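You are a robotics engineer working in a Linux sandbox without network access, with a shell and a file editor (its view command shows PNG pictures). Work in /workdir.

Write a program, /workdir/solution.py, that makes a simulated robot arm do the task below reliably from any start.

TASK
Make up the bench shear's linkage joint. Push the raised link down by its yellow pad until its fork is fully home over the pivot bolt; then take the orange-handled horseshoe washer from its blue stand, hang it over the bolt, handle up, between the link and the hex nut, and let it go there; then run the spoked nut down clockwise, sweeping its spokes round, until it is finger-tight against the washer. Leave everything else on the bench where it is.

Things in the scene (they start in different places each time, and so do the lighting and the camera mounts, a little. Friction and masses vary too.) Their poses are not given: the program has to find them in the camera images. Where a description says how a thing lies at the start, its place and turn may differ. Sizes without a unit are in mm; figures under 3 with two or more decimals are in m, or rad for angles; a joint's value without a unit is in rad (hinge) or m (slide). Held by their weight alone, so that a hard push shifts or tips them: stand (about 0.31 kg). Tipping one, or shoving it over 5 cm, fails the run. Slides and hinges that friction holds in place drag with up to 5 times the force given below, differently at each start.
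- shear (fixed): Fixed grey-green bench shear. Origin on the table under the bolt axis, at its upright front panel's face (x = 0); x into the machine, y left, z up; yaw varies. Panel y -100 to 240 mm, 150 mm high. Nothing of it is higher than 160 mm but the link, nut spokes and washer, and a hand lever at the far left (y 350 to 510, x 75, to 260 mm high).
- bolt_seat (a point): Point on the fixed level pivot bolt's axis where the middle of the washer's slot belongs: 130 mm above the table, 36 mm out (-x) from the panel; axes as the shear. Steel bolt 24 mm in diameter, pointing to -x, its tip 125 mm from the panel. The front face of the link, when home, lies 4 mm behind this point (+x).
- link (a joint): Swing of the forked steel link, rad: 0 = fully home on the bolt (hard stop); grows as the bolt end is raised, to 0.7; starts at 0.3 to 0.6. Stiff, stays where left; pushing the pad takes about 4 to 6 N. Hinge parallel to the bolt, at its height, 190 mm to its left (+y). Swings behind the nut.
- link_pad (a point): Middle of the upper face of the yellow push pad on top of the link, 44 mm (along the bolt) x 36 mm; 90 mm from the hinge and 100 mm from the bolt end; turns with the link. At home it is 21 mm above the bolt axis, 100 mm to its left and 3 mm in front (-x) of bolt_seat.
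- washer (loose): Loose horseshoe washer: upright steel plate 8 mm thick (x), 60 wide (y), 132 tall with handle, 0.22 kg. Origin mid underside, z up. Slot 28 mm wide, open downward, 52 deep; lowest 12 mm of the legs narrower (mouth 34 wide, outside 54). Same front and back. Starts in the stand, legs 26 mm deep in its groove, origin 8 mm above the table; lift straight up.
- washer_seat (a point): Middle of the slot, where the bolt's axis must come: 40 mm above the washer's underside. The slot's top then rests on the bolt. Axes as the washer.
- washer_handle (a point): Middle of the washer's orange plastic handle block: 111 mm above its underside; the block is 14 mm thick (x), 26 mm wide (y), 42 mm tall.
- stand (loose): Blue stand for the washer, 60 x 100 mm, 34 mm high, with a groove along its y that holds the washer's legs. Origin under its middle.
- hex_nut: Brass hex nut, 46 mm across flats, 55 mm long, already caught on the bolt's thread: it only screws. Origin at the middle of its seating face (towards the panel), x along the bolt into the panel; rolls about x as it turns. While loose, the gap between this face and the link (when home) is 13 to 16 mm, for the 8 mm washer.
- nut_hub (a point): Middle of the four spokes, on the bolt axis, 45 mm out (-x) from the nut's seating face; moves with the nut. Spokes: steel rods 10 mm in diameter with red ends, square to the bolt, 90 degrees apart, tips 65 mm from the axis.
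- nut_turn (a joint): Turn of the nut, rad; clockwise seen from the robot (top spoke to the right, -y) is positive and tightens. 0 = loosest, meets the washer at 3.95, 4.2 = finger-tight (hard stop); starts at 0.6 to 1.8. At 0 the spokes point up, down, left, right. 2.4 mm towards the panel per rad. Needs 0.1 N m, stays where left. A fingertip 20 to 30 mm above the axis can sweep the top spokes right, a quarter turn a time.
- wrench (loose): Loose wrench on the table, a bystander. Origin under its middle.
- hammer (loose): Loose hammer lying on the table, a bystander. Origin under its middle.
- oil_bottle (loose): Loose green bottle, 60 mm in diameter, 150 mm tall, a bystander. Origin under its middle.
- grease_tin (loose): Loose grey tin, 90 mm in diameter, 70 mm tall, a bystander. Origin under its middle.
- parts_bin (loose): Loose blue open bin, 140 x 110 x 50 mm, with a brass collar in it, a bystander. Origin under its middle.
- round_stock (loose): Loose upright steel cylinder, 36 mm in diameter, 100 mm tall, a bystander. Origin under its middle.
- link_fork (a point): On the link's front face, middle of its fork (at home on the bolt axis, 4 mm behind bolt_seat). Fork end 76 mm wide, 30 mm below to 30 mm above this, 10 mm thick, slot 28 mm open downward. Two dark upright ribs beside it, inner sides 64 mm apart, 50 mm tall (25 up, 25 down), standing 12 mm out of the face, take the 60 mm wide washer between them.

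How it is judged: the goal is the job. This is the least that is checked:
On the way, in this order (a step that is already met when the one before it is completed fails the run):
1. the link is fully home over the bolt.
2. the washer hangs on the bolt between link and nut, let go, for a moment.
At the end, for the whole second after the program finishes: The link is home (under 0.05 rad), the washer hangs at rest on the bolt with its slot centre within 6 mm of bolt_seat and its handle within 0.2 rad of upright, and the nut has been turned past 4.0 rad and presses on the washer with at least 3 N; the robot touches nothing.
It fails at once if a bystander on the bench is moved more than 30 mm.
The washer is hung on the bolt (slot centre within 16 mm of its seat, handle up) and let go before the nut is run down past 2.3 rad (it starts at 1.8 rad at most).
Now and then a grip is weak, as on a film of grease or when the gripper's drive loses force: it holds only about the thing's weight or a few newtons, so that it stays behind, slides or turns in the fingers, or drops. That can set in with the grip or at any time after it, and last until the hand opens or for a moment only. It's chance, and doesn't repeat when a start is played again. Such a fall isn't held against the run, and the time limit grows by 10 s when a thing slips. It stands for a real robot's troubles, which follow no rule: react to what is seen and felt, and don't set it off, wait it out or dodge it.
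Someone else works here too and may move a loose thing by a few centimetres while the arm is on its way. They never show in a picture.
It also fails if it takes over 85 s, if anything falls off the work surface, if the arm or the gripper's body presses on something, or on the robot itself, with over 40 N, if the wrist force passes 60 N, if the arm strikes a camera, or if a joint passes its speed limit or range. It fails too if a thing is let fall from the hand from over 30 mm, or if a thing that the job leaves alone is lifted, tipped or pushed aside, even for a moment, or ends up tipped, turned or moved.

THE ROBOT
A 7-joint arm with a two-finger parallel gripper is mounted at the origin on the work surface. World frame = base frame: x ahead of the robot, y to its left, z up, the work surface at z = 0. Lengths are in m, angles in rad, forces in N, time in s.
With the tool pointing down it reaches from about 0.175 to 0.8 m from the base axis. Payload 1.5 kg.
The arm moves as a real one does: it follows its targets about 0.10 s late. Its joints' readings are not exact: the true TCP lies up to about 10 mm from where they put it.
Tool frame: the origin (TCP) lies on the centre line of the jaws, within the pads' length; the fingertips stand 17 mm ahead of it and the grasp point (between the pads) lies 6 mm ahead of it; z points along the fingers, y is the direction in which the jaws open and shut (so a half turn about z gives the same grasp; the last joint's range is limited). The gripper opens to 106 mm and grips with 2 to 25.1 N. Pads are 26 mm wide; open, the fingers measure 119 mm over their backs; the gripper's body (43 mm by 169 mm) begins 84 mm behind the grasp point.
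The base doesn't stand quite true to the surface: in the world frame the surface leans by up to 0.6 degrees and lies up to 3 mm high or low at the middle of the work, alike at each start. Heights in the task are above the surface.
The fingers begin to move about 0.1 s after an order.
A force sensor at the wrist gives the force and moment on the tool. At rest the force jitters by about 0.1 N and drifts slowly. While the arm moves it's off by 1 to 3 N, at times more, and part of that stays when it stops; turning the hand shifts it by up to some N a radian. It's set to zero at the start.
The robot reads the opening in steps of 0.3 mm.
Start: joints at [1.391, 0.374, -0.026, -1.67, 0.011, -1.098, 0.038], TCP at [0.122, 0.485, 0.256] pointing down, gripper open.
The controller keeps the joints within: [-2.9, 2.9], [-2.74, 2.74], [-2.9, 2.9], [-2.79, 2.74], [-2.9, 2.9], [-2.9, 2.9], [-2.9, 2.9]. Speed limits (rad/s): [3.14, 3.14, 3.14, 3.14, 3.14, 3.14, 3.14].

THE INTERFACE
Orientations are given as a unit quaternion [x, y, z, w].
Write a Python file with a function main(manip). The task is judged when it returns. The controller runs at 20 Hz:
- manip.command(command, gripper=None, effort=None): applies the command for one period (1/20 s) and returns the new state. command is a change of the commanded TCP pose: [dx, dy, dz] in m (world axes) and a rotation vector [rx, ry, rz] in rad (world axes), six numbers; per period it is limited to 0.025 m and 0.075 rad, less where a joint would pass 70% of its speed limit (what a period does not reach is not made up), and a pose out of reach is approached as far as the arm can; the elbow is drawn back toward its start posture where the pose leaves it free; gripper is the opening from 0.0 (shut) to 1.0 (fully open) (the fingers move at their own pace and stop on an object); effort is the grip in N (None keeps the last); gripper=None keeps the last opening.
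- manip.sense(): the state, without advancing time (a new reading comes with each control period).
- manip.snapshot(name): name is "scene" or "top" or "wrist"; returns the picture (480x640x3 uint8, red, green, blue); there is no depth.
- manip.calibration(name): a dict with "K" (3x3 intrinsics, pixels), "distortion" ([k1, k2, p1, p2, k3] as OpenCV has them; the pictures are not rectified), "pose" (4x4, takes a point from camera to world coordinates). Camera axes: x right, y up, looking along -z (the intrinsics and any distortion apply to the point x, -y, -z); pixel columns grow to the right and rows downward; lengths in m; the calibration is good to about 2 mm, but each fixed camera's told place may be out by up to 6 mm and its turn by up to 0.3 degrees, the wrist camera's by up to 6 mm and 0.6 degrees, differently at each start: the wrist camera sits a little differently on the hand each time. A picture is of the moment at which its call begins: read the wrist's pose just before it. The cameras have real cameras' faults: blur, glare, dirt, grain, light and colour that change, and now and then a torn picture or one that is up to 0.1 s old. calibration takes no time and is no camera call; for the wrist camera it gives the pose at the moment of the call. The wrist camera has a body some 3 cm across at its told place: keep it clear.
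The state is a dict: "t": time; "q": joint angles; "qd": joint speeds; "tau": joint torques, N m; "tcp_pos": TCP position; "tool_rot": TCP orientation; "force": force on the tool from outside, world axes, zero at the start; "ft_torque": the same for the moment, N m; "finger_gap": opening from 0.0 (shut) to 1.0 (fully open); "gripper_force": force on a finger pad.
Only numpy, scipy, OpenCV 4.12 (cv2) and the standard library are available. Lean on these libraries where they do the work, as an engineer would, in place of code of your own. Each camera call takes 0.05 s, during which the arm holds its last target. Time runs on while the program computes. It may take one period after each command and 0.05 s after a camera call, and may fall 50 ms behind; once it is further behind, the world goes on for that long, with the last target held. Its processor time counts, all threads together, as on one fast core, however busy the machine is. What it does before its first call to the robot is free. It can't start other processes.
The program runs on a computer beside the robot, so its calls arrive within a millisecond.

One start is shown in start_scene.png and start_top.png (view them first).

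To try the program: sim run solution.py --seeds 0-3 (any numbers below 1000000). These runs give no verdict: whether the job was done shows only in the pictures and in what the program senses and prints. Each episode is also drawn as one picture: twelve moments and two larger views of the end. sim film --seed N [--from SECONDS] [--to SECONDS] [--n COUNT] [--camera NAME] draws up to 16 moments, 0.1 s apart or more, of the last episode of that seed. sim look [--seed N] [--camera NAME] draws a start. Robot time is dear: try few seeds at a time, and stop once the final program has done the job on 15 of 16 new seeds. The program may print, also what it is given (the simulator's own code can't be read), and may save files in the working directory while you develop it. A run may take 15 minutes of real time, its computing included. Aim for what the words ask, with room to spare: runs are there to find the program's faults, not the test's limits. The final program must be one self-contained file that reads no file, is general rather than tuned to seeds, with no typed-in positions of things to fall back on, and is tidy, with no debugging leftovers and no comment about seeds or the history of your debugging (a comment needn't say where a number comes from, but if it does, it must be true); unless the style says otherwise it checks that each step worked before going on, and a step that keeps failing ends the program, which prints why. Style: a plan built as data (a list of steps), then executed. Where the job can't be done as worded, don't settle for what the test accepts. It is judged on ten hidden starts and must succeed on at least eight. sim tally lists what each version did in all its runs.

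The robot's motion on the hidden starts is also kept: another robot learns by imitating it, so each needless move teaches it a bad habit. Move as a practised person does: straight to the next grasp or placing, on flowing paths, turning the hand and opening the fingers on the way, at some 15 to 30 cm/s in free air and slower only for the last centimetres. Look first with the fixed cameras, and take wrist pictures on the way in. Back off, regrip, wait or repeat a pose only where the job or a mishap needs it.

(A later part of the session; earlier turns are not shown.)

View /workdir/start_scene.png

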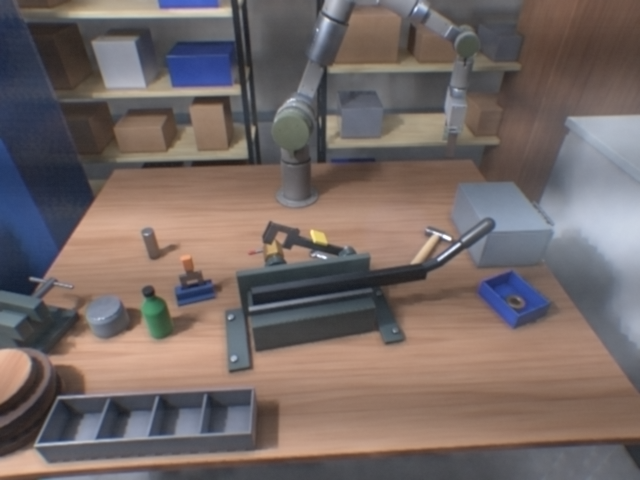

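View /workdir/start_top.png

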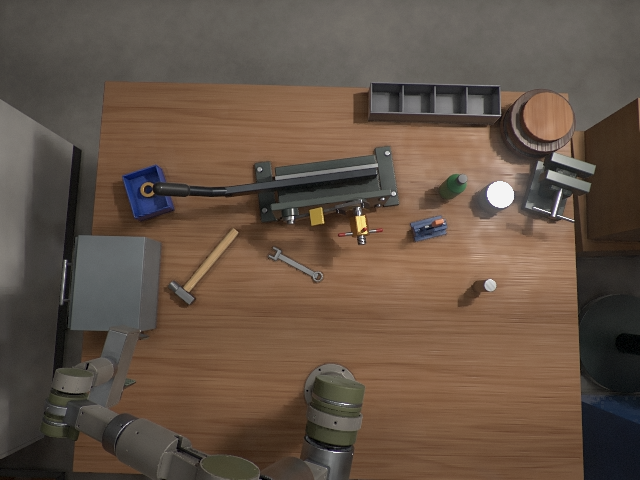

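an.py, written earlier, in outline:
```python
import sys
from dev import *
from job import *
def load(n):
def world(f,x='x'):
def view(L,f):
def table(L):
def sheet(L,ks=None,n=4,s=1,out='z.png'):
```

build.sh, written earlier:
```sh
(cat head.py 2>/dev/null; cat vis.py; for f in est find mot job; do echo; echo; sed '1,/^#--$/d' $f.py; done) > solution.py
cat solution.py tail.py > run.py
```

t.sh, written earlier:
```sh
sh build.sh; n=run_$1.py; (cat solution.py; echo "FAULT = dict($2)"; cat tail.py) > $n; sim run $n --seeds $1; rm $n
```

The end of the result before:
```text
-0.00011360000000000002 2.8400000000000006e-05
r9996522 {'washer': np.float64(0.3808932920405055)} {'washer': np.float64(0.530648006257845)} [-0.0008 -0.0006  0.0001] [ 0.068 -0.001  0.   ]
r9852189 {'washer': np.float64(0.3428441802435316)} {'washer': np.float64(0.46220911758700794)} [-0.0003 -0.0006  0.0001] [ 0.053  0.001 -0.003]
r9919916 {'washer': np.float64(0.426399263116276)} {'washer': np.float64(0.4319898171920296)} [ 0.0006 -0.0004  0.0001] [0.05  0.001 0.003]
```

```bash
cd /workdir && sh build.sh && sim run solution.py --seeds 100-103
```

```text
seed 100: ran (20.94 s, 0.14 s of it while the program computed)
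  peaks (forces smoothed over 0.04 s; joint_speed as a share of its limit): {'wrist_N': 20.87, 'joint_speed': 0.3}
  printed:
      0.0 s  survey
      0.2 s  push link
    link pushed to -0.019 rad, pressing with 18 N
      5.2 s  grasp washer
      8.8 s  carry washer
    the washer has slid 5 mm in the jaws
     11.3 s  hang washer
     13.4 s  first sweep
    nut swept to 2.64 rad, pressing with 2 N
     15.8 s  last sweep
    nut swept to 4.29 rad, pressing with 19 N
     18.6 s  withdraw
    seen: link 0.020 rad, nut 4.25 rad, washer 0.9 mm from its seat and leaning 0.05 rad
    done
seed 101: ran (20.18 s, 0.13 s of it while the program computed)
  peaks (forces smoothed over 0.04 s; joint_speed as a share of its limit): {'wrist_N': 20.11, 'joint_speed': 0.29}
  printed:
      0.0 s  survey
      0.2 s  push link
    link pushed to 0.000 rad, pressing with 20 N
      4.8 s  grasp washer
      8.4 s  carry washer
     10.9 s  hang washer
     12.9 s  first sweep
    nut swept to 2.65 rad, pressing with 3 N
     15.2 s  last sweep
    nut swept to 4.23 rad, pressing with 19 N
     17.8 s  withdraw
    seen: link 0.008 rad, nut 4.23 rad, washer 0.6 mm from its seat and leaning 0.06 rad
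    done
seed 102: ran (21.57 s, 0.12 s of it while the program computed)
  peaks (forces smoothed over 0.04 s; joint_speed as a share of its limit): {'wrist_N': 23.34, 'joint_speed': 0.3}
  printed:
      0.0 s  survey
      0.2 s  push link
    link pushed to 0.017 rad, pressing with 21 N
      4.7 s  grasp washer
      8.6 s  carry washer
     11.4 s  hang washer
     13.4 s  first sweep
    nut swept to 2.63 rad, pressing with 3 N
     16.4 s  last sweep
    nut swept to 4.22 rad, pressing with 22 N
     19.0 s  withdraw
    seen: link 0.009 rad, nut 4.22 rad, washer 0.8 mm from its seat and leaning 0.03 rad
    done
seed 103: ran (21.07 s, 0.12 s of it while the program computed)
  peaks (forces smoothed over 0.04 s; joint_speed as a share of its limit): {'wrist_N': 24.34, 'joint_speed': 0.26}
  printed:
      0.0 s  survey
      0.2 s  push link
    link pushed to -0.007 rad, pressing with 23 N
      4.8 s  grasp washer
      8.4 s  carry washer
     10.9 s  hang washer
     12.9 s  first sweep
    nut swept to 2.64 rad, pressing with 4 N
     16.0 s  last sweep
    nut swept to 4.25 rad, pressing with 21 N
     18.7 s  withdraw
    seen: link -0.001 rad, nut 4.24 rad, washer 0.8 mm from its seat and leaning 0.05 rad
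    done
seed 100 drawn, picture: /workdir/pics/film_30_100.png
seed 101 drawn, picture: /workdir/pics/film_30_101.png
seed 102 drawn, picture: /workdir/pics/film_30_102.png
seed 103 drawn, picture: /workdir/pics/film_30_103.png
4 run
```

```bash
cd /workdir && cat > ends.py <<'E'
import sys,cv2,glob,numpy as np,os
I=[]
for s in sys.argv[1:]:
    f=max(glob.glob(f'pics/film_*_{s}.png'),key=os.path.getmtime); im=cv2.imread(f)[675:].copy(); cv2.putText(im,s,(200,40),0,1,(0,255,0),2); I.append(im)
I+=[I[0]*0]*(len(I)%2)
cv2.imwrite('z.png',np.vstack([np.hstack(I[i:i+2]) for i in range(0,len(I),2)]))
E
python3 ends.py 100 101 102 103; sim film --seed 100 --from 8.5 --to 11.5 --n 12 --camera wrist
```

View /workdir/z.png

```text
picture: /workdir/pics/part_0_100.png
```

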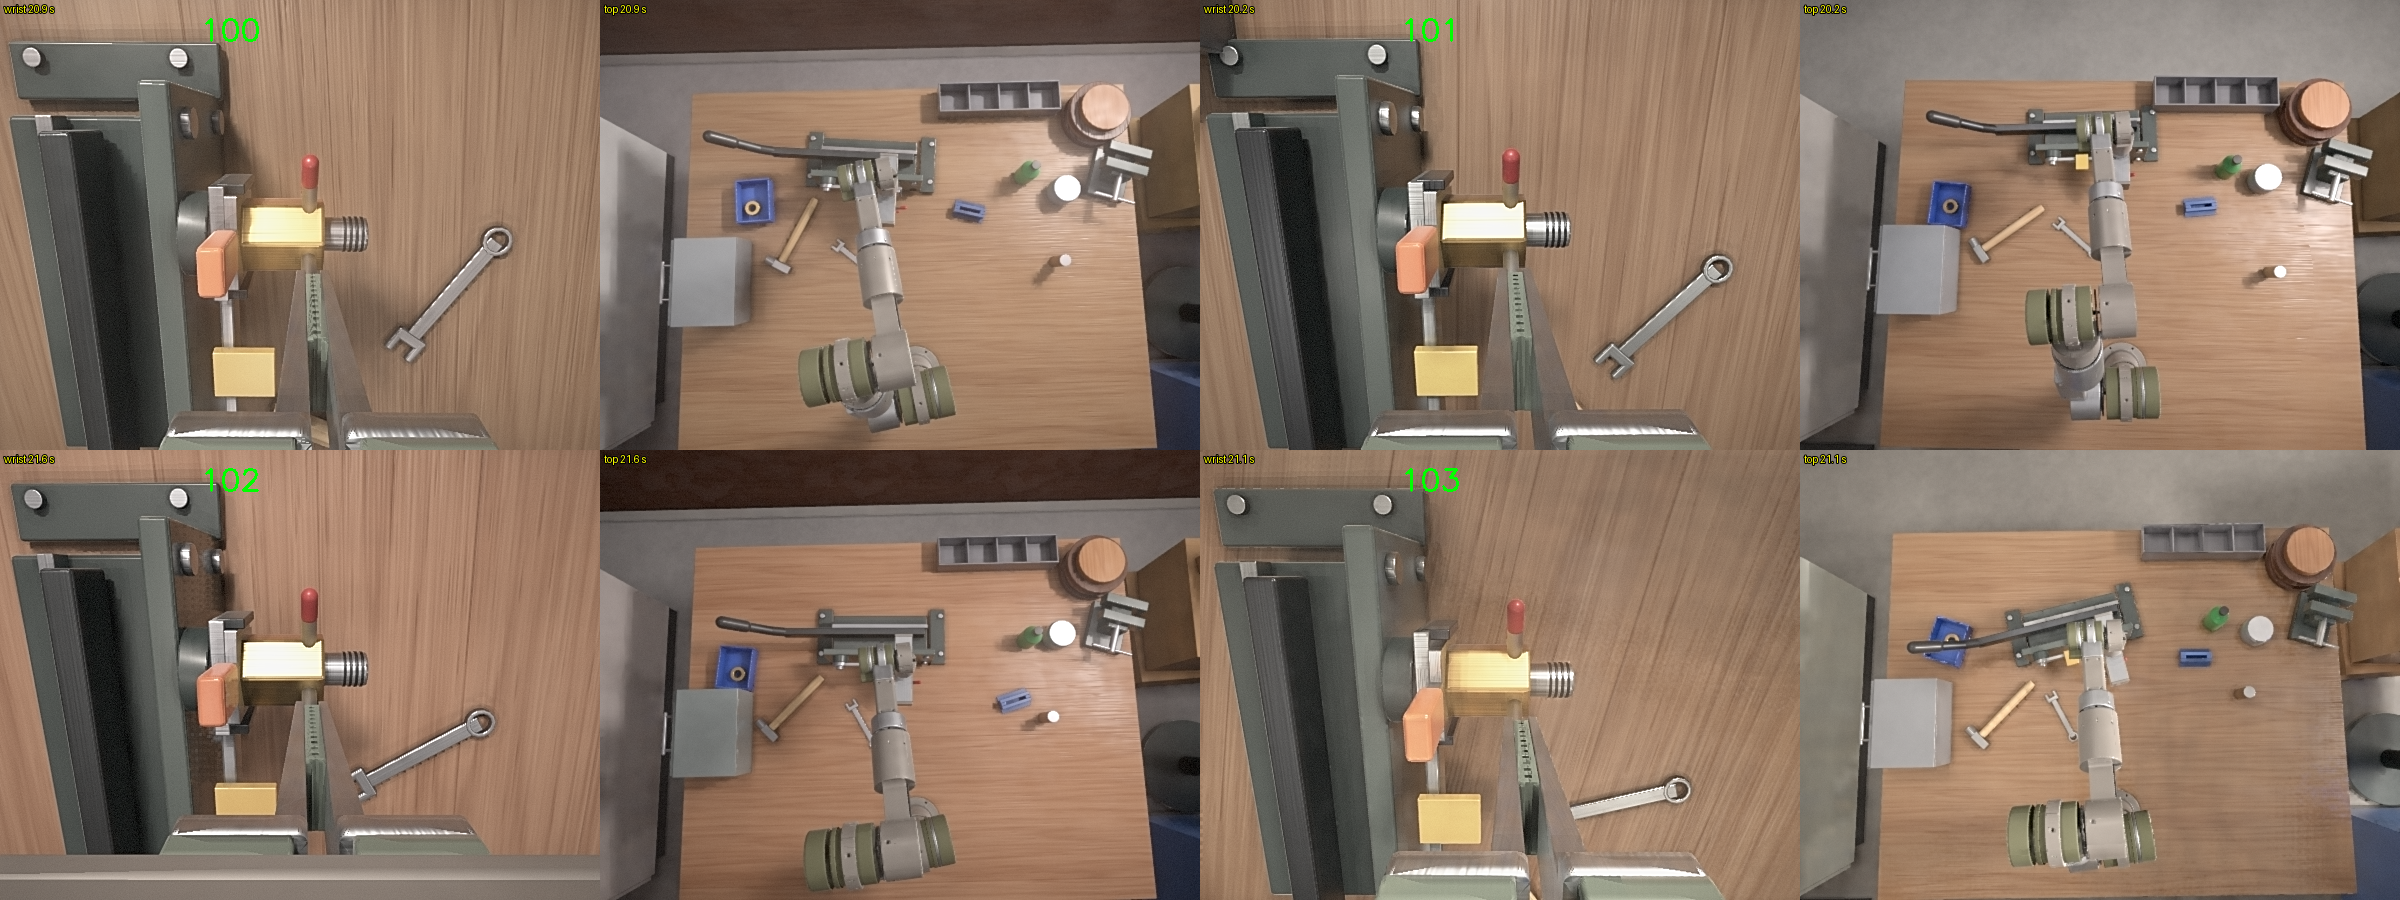

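View /workdir/pics/part_0_100.png

```bash
cd /workdir && sim run solution.py --seeds 104-107 | grep -v drawn; python3 ends.py 104 105 106 107
```

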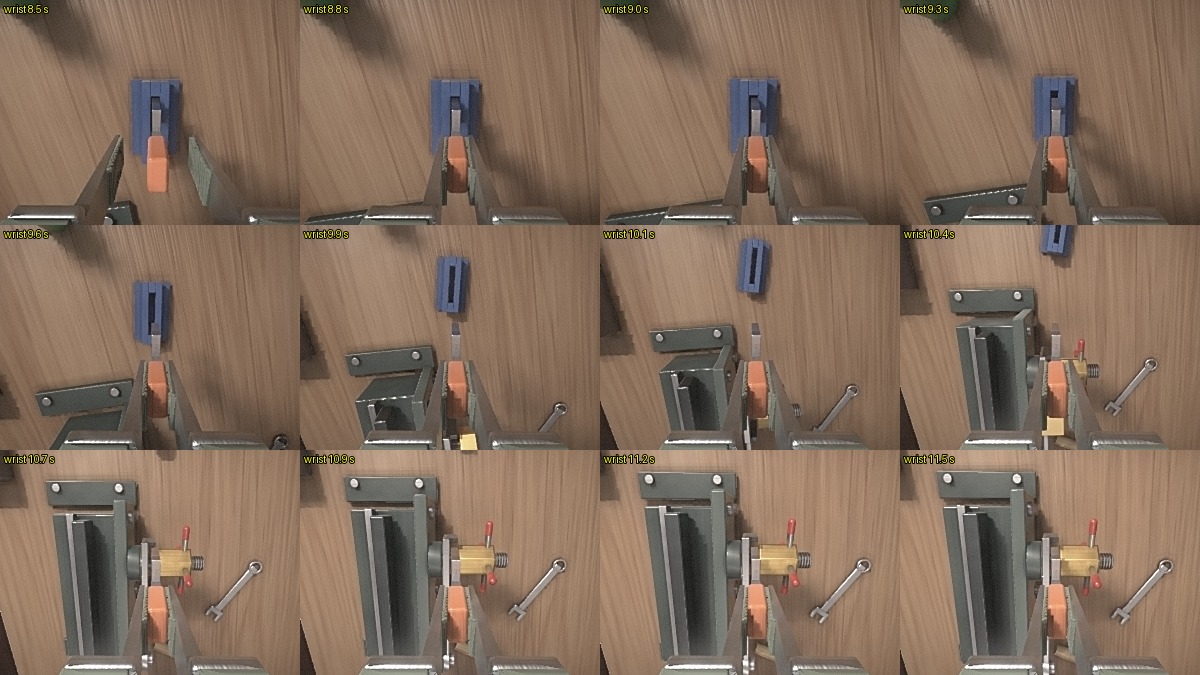

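```text
seed 104: ran (21.91 s, 0.11 s of it while the program computed)
  peaks (forces smoothed over 0.04 s; joint_speed as a share of its limit): {'wrist_N': 19.38, 'joint_speed': 0.32}
  printed:
      0.0 s  survey
      0.2 s  push link
    link pushed to 0.011 rad, pressing with 20 N
      4.8 s  grasp washer
      9.3 s  carry washer
     12.6 s  hang washer
     14.6 s  first sweep
    nut swept to 2.65 rad, pressing with 3 N
     16.9 s  last sweep
    nut swept to 4.22 rad, pressing with 18 N
     19.6 s  withdraw
    seen: link 0.003 rad, nut 4.24 rad, washer 0.5 mm from its seat and leaning 0.06 rad
    done
seed 105: ran (2.33 s, 0.62 s of it while the program computed)
  peaks (forces smoothed over 0.04 s; joint_speed as a share of its limit): {'wrist_N': 0.08, 'joint_speed': 0.0}
  printed:
      0.0 s  survey
      0.2 s  survey: the washer's stand is not to be seen
      0.2 s  survey
      0.5 s  survey: the washer's stand is not to be seen
      0.5 s  survey
      0.8 s  survey: the washer's stand is not to be seen
      0.8 s  survey
      1.0 s  survey: the washer's stand is not to be seen
    giving up: 'survey' was tried 4 times; last trouble: the washer's stand is not to be seen
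seed 106: ran (20.11 s, 0.11 s of it while the program computed)
  peaks (forces smoothed over 0.04 s; joint_speed as a share of its limit): {'wrist_N': 19.66, 'joint_speed': 0.27}
  printed:
      0.0 s  survey
      0.2 s  push link
    link pushed to -0.003 rad, pressing with 20 N
      4.6 s  grasp washer
      7.8 s  carry washer
     10.2 s  hang washer
     12.3 s  first sweep
    nut swept to 2.64 rad, pressing with 3 N
     15.1 s  last sweep
    nut swept to 4.25 rad, pressing with 17 N
     17.8 s  withdraw
    seen: link 0.002 rad, nut 4.22 rad, washer 0.9 mm from its seat and leaning 0.06 rad
    done
seed 107: ran (21.77 s, 0.12 s of it while the program computed)
  peaks (forces smoothed over 0.04 s; joint_speed as a share of its limit): {'wrist_N': 22.02, 'joint_speed': 0.31}
  printed:
      0.0 s  survey
      0.2 s  push link
    link pushed to -0.021 rad, pressing with 20 N
      4.8 s  grasp washer
      8.8 s  carry washer
     11.6 s  hang washer
     13.6 s  first sweep
    nut swept to 2.64 rad, pressing with 3 N
     16.7 s  last sweep
    nut swept to 4.28 rad, pressing with 21 N
     19.4 s  withdraw
    seen: link -0.009 rad, nut 4.16 rad, washer 1.0 mm from its seat and leaning 0.06 rad
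    done
4 run
Traceback (most recent call last):
  File "/workdir/ends.py", line 4, in <module>
    f=max(glob.glob(f'pics/film_*_{s}.png'),key=os.path.getmtime); im=cv2.imread(f)[675:].copy(); cv2.putText(im,s,(200,40),0,1,(0,255,0),2); I.append(im)
ValueError: max() iterable argument is empty
```

```bash
cd /workdir && ls -t pics | head -5; cat m9.py; cat dev.py | head -40; ls L | head -3; ls *.py; sh t.sh 105 ""
```

```text
film_34_107.png
film_34_106.png
film_34_104.png
part_0_100.png
film_30_103.png
from an import *
o=pickle.load(open('d/survey.pkl','rb'));n,s,c,_=o[0];bad=[];R=[]
for k in range(90):
    v=View(n,cv2.imread(f'L/top_{k}.png')[...,::-1].copy(),c,s);e=Eyes(None);e.world.begin(v)
    a=e.find_shear(v);fm=e.world.fit(v,MACHINE).found;b=e.find_stand(v);fs=e.world.fit(v,['stand','washer']).found;x=e.world.x
    rel=carry(np.linalg.inv(e.world.shear()),[*x[14:16],0])
    R.append([*x[[0,1,3,6,7]],*rel[:2],x[17]-x[3],np.mean(list(fm.values())),*fs.values()])
    if not(a and b) or R[-1][8]<.5 or R[-1][9]<.5: print(k,a,b,np.array(R[-1]).round(2));bad.append(k)
R=np.array(R);print(R.min(0),R.max(0),sep='\n')
I=[cv2.imread(f'L/top_{k}.png') for k in (bad+[0]*4)[:4]];cv2.imwrite('z2.png',np.vstack([np.hstack(I[:2]),np.hstack(I[2:])]))
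L=load('r8852428');t=np.array([s['t'] for s in L['s']]);p=np.array([s['tcp_pos'] for s in L['s']]);v=np.linalg.norm(np.diff(p,axis=0),axis=1)/np.diff(t)
im=np.full((900,1900,3),255,np.uint8)
cv2.polylines(im,[np.c_[t[1:]*100,350-v*1000].astype(np.int32)],0,(0,0,0))
for y in (50,150,250,350): im[y,::4]=128
S=np.linalg.inv(world(L['f'][-1]).shear());q=carry(S,p)
cv2.polylines(im,[np.c_[1400-q[:,1]*2400,1130-q[:,2]*2200].astype(np.int32)],0,(200,0,0))
cv2.imwrite('z.png',im)
from u import *
from vis import *
import vis
def draw(view,E,s=2,col=None,img=None):
    im=cv2.resize(np.ascontiguousarray(view.rgb[...,::-1]),None,fx=s,fy=s,interpolation=cv2.INTER_CUBIC) if img is None else img
    for i,p in enumerate(E.pixels):
        q=((p+.5)*s-.5)
        cv2.circle(im,(int(q[0]*16),int(q[1]*16)),20,(255,0,255) if col is None else col[i],-1,cv2.LINE_AA,4)
    return im
top_0.png
top_1.png
top_10.png
an.py
dev.py
ends.py
est.py
find.py
head.py
job.py
m1.py
m10.py
m2.py
m3.py
m4.py
m5.py
m6.py
m7.py
m8.py
m9.py
mot.py
probe.py
run.py
solution.py
tail.py
u.py
vis.py
z.py
seed 105: ran (2.3 s, 0.6 s of it while the program computed)
  peaks (forces smoothed over 0.04 s; joint_speed as a share of its limit): {'wrist_N': 0.08, 'joint_speed': 0.0}
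  printed:
    LOG r339584
      0.0 s  survey
      0.2 s  survey: the washer's stand is not to be seen
      0.2 s  survey
      0.5 s  survey: the washer's stand is not to be seen
      0.5 s  survey
      0.7 s  survey: the washer's stand is not to be seen
      0.7 s  survey
      0.9 s  survey: the washer's stand is not to be seen
    giving up: 'survey' was tried 4 times; last trouble: the washer's stand is not to be seen
1 run
```

```bash
cd /workdir && cat > m11.py <<'E'
from an import *
L=load(sys.argv[1])
I=[]
e=Eyes(None)
for n,s,c,im in L['v'][:4]:
    v=View(n,im,c,s);e.world.begin(v)
    if n=='top': print(e.find_shear(v), e.world.x[:8].round(3))
    C=stand_candidates(v,v.eye,e.world.x[3]); print(n,np.array(C).round(3))
    I.append(im[...,::-1])
cv2.imwrite('z.png',cv2.resize(np.hstack(I[:2]),None,fx=1.8,fy=1.8,interpolation=cv2.INTER_CUBIC))
table(L)
E
python3 m11.py r339584 | head -50
```

View /workdir/z.png

```text
True [ 0.674  0.014 -0.     0.113  0.004  0.001  0.496  0.887]
top [[ 0.452 -0.421 -0.24 ]
 [ 0.669 -0.355  0.786]
 [-0.07   0.796 -0.071]]
scene [[ 0.315  0.451 -1.01 ]
 [ 0.441 -0.444 -0.262]
 [ 0.539 -0.529 -1.081]]
True [ 0.674  0.014 -0.     0.113  0.005  0.001  0.496  0.889]
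top [[ 0.452 -0.421 -0.24 ]
 [ 0.669 -0.355  0.786]
 [-0.071  0.795 -0.045]
 [-0.112  0.633  1.064]]
scene [[ 0.315  0.451 -1.01 ]
 [ 0.441 -0.444 -0.27 ]
 [ 0.433 -0.44  -0.494]
 [ 0.538 -0.529 -1.11 ]
 [ 0.563 -0.41  -1.01 ]]
0 0.00 shear:0.69 cpu36 v0.00 age0.000 [674.   11.2  -0.2 109.3   2.    0.1] [0.45 1.2 ]
0 0.00 shear:0.69 cpu32 v0.00 age-0.000 [673.9  13.7  -0.2 112.9   2.6   0.3] [0.45 1.2 ]
0 0.00 shear:0.65 cpu36 v0.00 age-0.000 [671.7  10.8   0.  105.2   2.4   1.5] [0.45 1.2 ]
0 0.00 shear:0.30 cpu32 v0.00 age-0.000 [717.4  17.6   1.  172.    0.   -0.4] [0.45 1.2 ]
0 0.00 shear:0.68 link:0.55 nut:0.78 cpu52 v0.00 age0.000 [674.1  13.5  -0.2 113.5   4.1   0.5] [0.498 0.887]
0 0.00 stand:0.68 washe:0.45 cpu20 v0.00 age-0.000 [ 453.6 -421.4   -0.1 -211.7] [ 0.3 -0.2  0.  -0.  -1.2  0.1]
0 0.00 stand:0.34 washe:0.17 cpu24 v0.00 age0.000 [ 666.8 -352.6   -0.5  819.1] [-0.2 -0.   0.  -0.   0.   0.5]
0 0.00 stand:0.20 washe:0.25 cpu24 v0.00 age0.000 [ -70.7  799.     0.  3229.5] [ 0.3  0.2 -0.   0.  -2.4  0.7]
0 0.00 stand:0.31 washe:0.18 cpu20 v0.00 age0.000 [ 665.4 -350.    -0.4  755.2] [-0.6  0.1 -0.  -0.   2.4  0.2]
1 0.21 stand:0.21 washe:0.03 cpu28 v0.00 age0.000 [ 316.3  453.7   -0.3 2113.3] [ 0.  -0.  -0.  -0.  -0.1  0.1]
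1 0.21 stand:0.34 washe:0.33 cpu24 v0.00 age-0.000 [ 439.6 -440.9   -0.1 -229.8] [-0.3  0.1  0.   0.   1.4  0.4]
1 0.21 stand:0.11 washe:0.00 cpu24 v0.00 age-0.000 [  535.4  -526.1    -0.  -1093.6] [ 0.  -0.   0.  -0.  -0.  -0.1]
2 0.26 shear:0.69 cpu40 v0.00 age0.000 [674.   11.3  -0.3 109.4   4.7   0.4] [0.45 1.2 ]
2 0.26 shear:0.69 cpu40 v0.00 age0.000 [673.8  13.8  -0.2 113.1   5.1   0.5] [0.45 1.2 ]
2 0.26 shear:0.68 cpu36 v0.00 age0.000 [671.8  10.9  -0.1 105.6   4.6   1.1] [0.45 1.2 ]
2 0.26 shear:0.30 cpu40 v0.00 age-0.000 [717.3  17.8   1.  172.3   4.    0.2] [0.45 1.2 ]
2 0.26 shear:0.68 link:0.55 nut:0.77 cpu60 v0.00 age0.000 [674.1  13.7  -0.3 113.2   5.6   0.6] [0.498 0.882]
2 0.26 stand:0.69 washe:0.46 cpu28 v0.00 age-0.000 [ 453.5 -421.2   -0.3 -212.2] [ 0.3 -0.2  0.  -0.  -1.3  0. ]
2 0.26 stand:0.34 washe:0.17 cpu24 v0.00 age0.000 [ 666.8 -352.5   -0.6  818.4] [-0.2 -0.1  0.  -0.   0.1  0.6]
2 0.26 stand:0.18 washe:0.25 cpu28 v0.00 age0.000 [ -71.1  796.7   -0.2 3257.1] [ 0.1  0.1 -0.   0.  -1.4  1.6]
2 0.26 stand:0.23 washe:0.06 cpu28 v0.00 age0.000 [-111.1  632.1   -0.3 1034.4] [-0.2  0.  -0.   0.   0.7  0. ]
3 0.47 stand:0.21 washe:0.03 cpu32 v0.00 age-0.000 [ 316.5  453.7   -0.4 2110. ] [ 0.  -0.1 -0.  -0.  -0.2  0.1]
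3 0.47 stand:0.34 washe:0.34 cpu36 v0.00 age0.000 [ 439.4 -441.3   -0.3 -226.6] [-0.3  0.1  0.   0.   1.   0.4]
3 0.47 stand:0.24 washe:0.31 cpu32 v0.00 age0.000 [ 431.7 -439.1   -0.3 -444.2] [ 0.3 -0.  -0.   0.   2.3  1.2]
3 0.47 stand:0.10 washe:0.01 cpu36 v0.00 age0.000 [  534.3  -527.1    -0.2 -1113.3] [ 0.  -0.   0.  -0.  -0.1 -0. ]
3 0.47 stand:0.12 washe:0.07 cpu36 v0.00 age0.000 [ 558.  -410.8    0.1 -952. ] [ 0.2 -0.1  0.  -0.  -2.4 -0.5]
4 0.53 shear:0.69 cpu36 v0.00 age-0.000 [674.   11.3  -0.3 109.7   5.8   0.5] [0.45 1.2 ]
4 0.53 shear:0.69 cpu36 v0.00 age-0.000 [673.7  13.9  -0.2 112.9   6.    0.5] [0.45 1.2 ]
4 0.53 shear:0.42 cpu44 v0.00 age-0.000 [666.6  11.1  -0.4  64.7   6.8   1.2] [0.45 1.2 ]
4 0.53 shear:0.30 cpu48 v0.00 age-0.000 [717.2  17.9   1.  172.7   5.4   0.3] [0.45 1.2 ]
4 0.53 shear:0.68 link:0.55 nut:0.77 cpu72 v0.00 age-0.000 [674.1  13.8  -0.4 113.3   6.3   0.5] [0.498 0.881]
4 0.53 stand:0.68 washe:0.45 cpu28 v0.00 age0.000 [ 453.5 -421.    -0.3 -213.1] [ 0.3 -0.2  0.  -0.  -1.1  0.1]
4 0.53 stand:0.35 washe:0.17 cpu28 v0.00 age0.000 [ 666.7 -352.4   -0.6  814.4] [-0.3 -0.1  0.  -0.   0.4  0.6]
```

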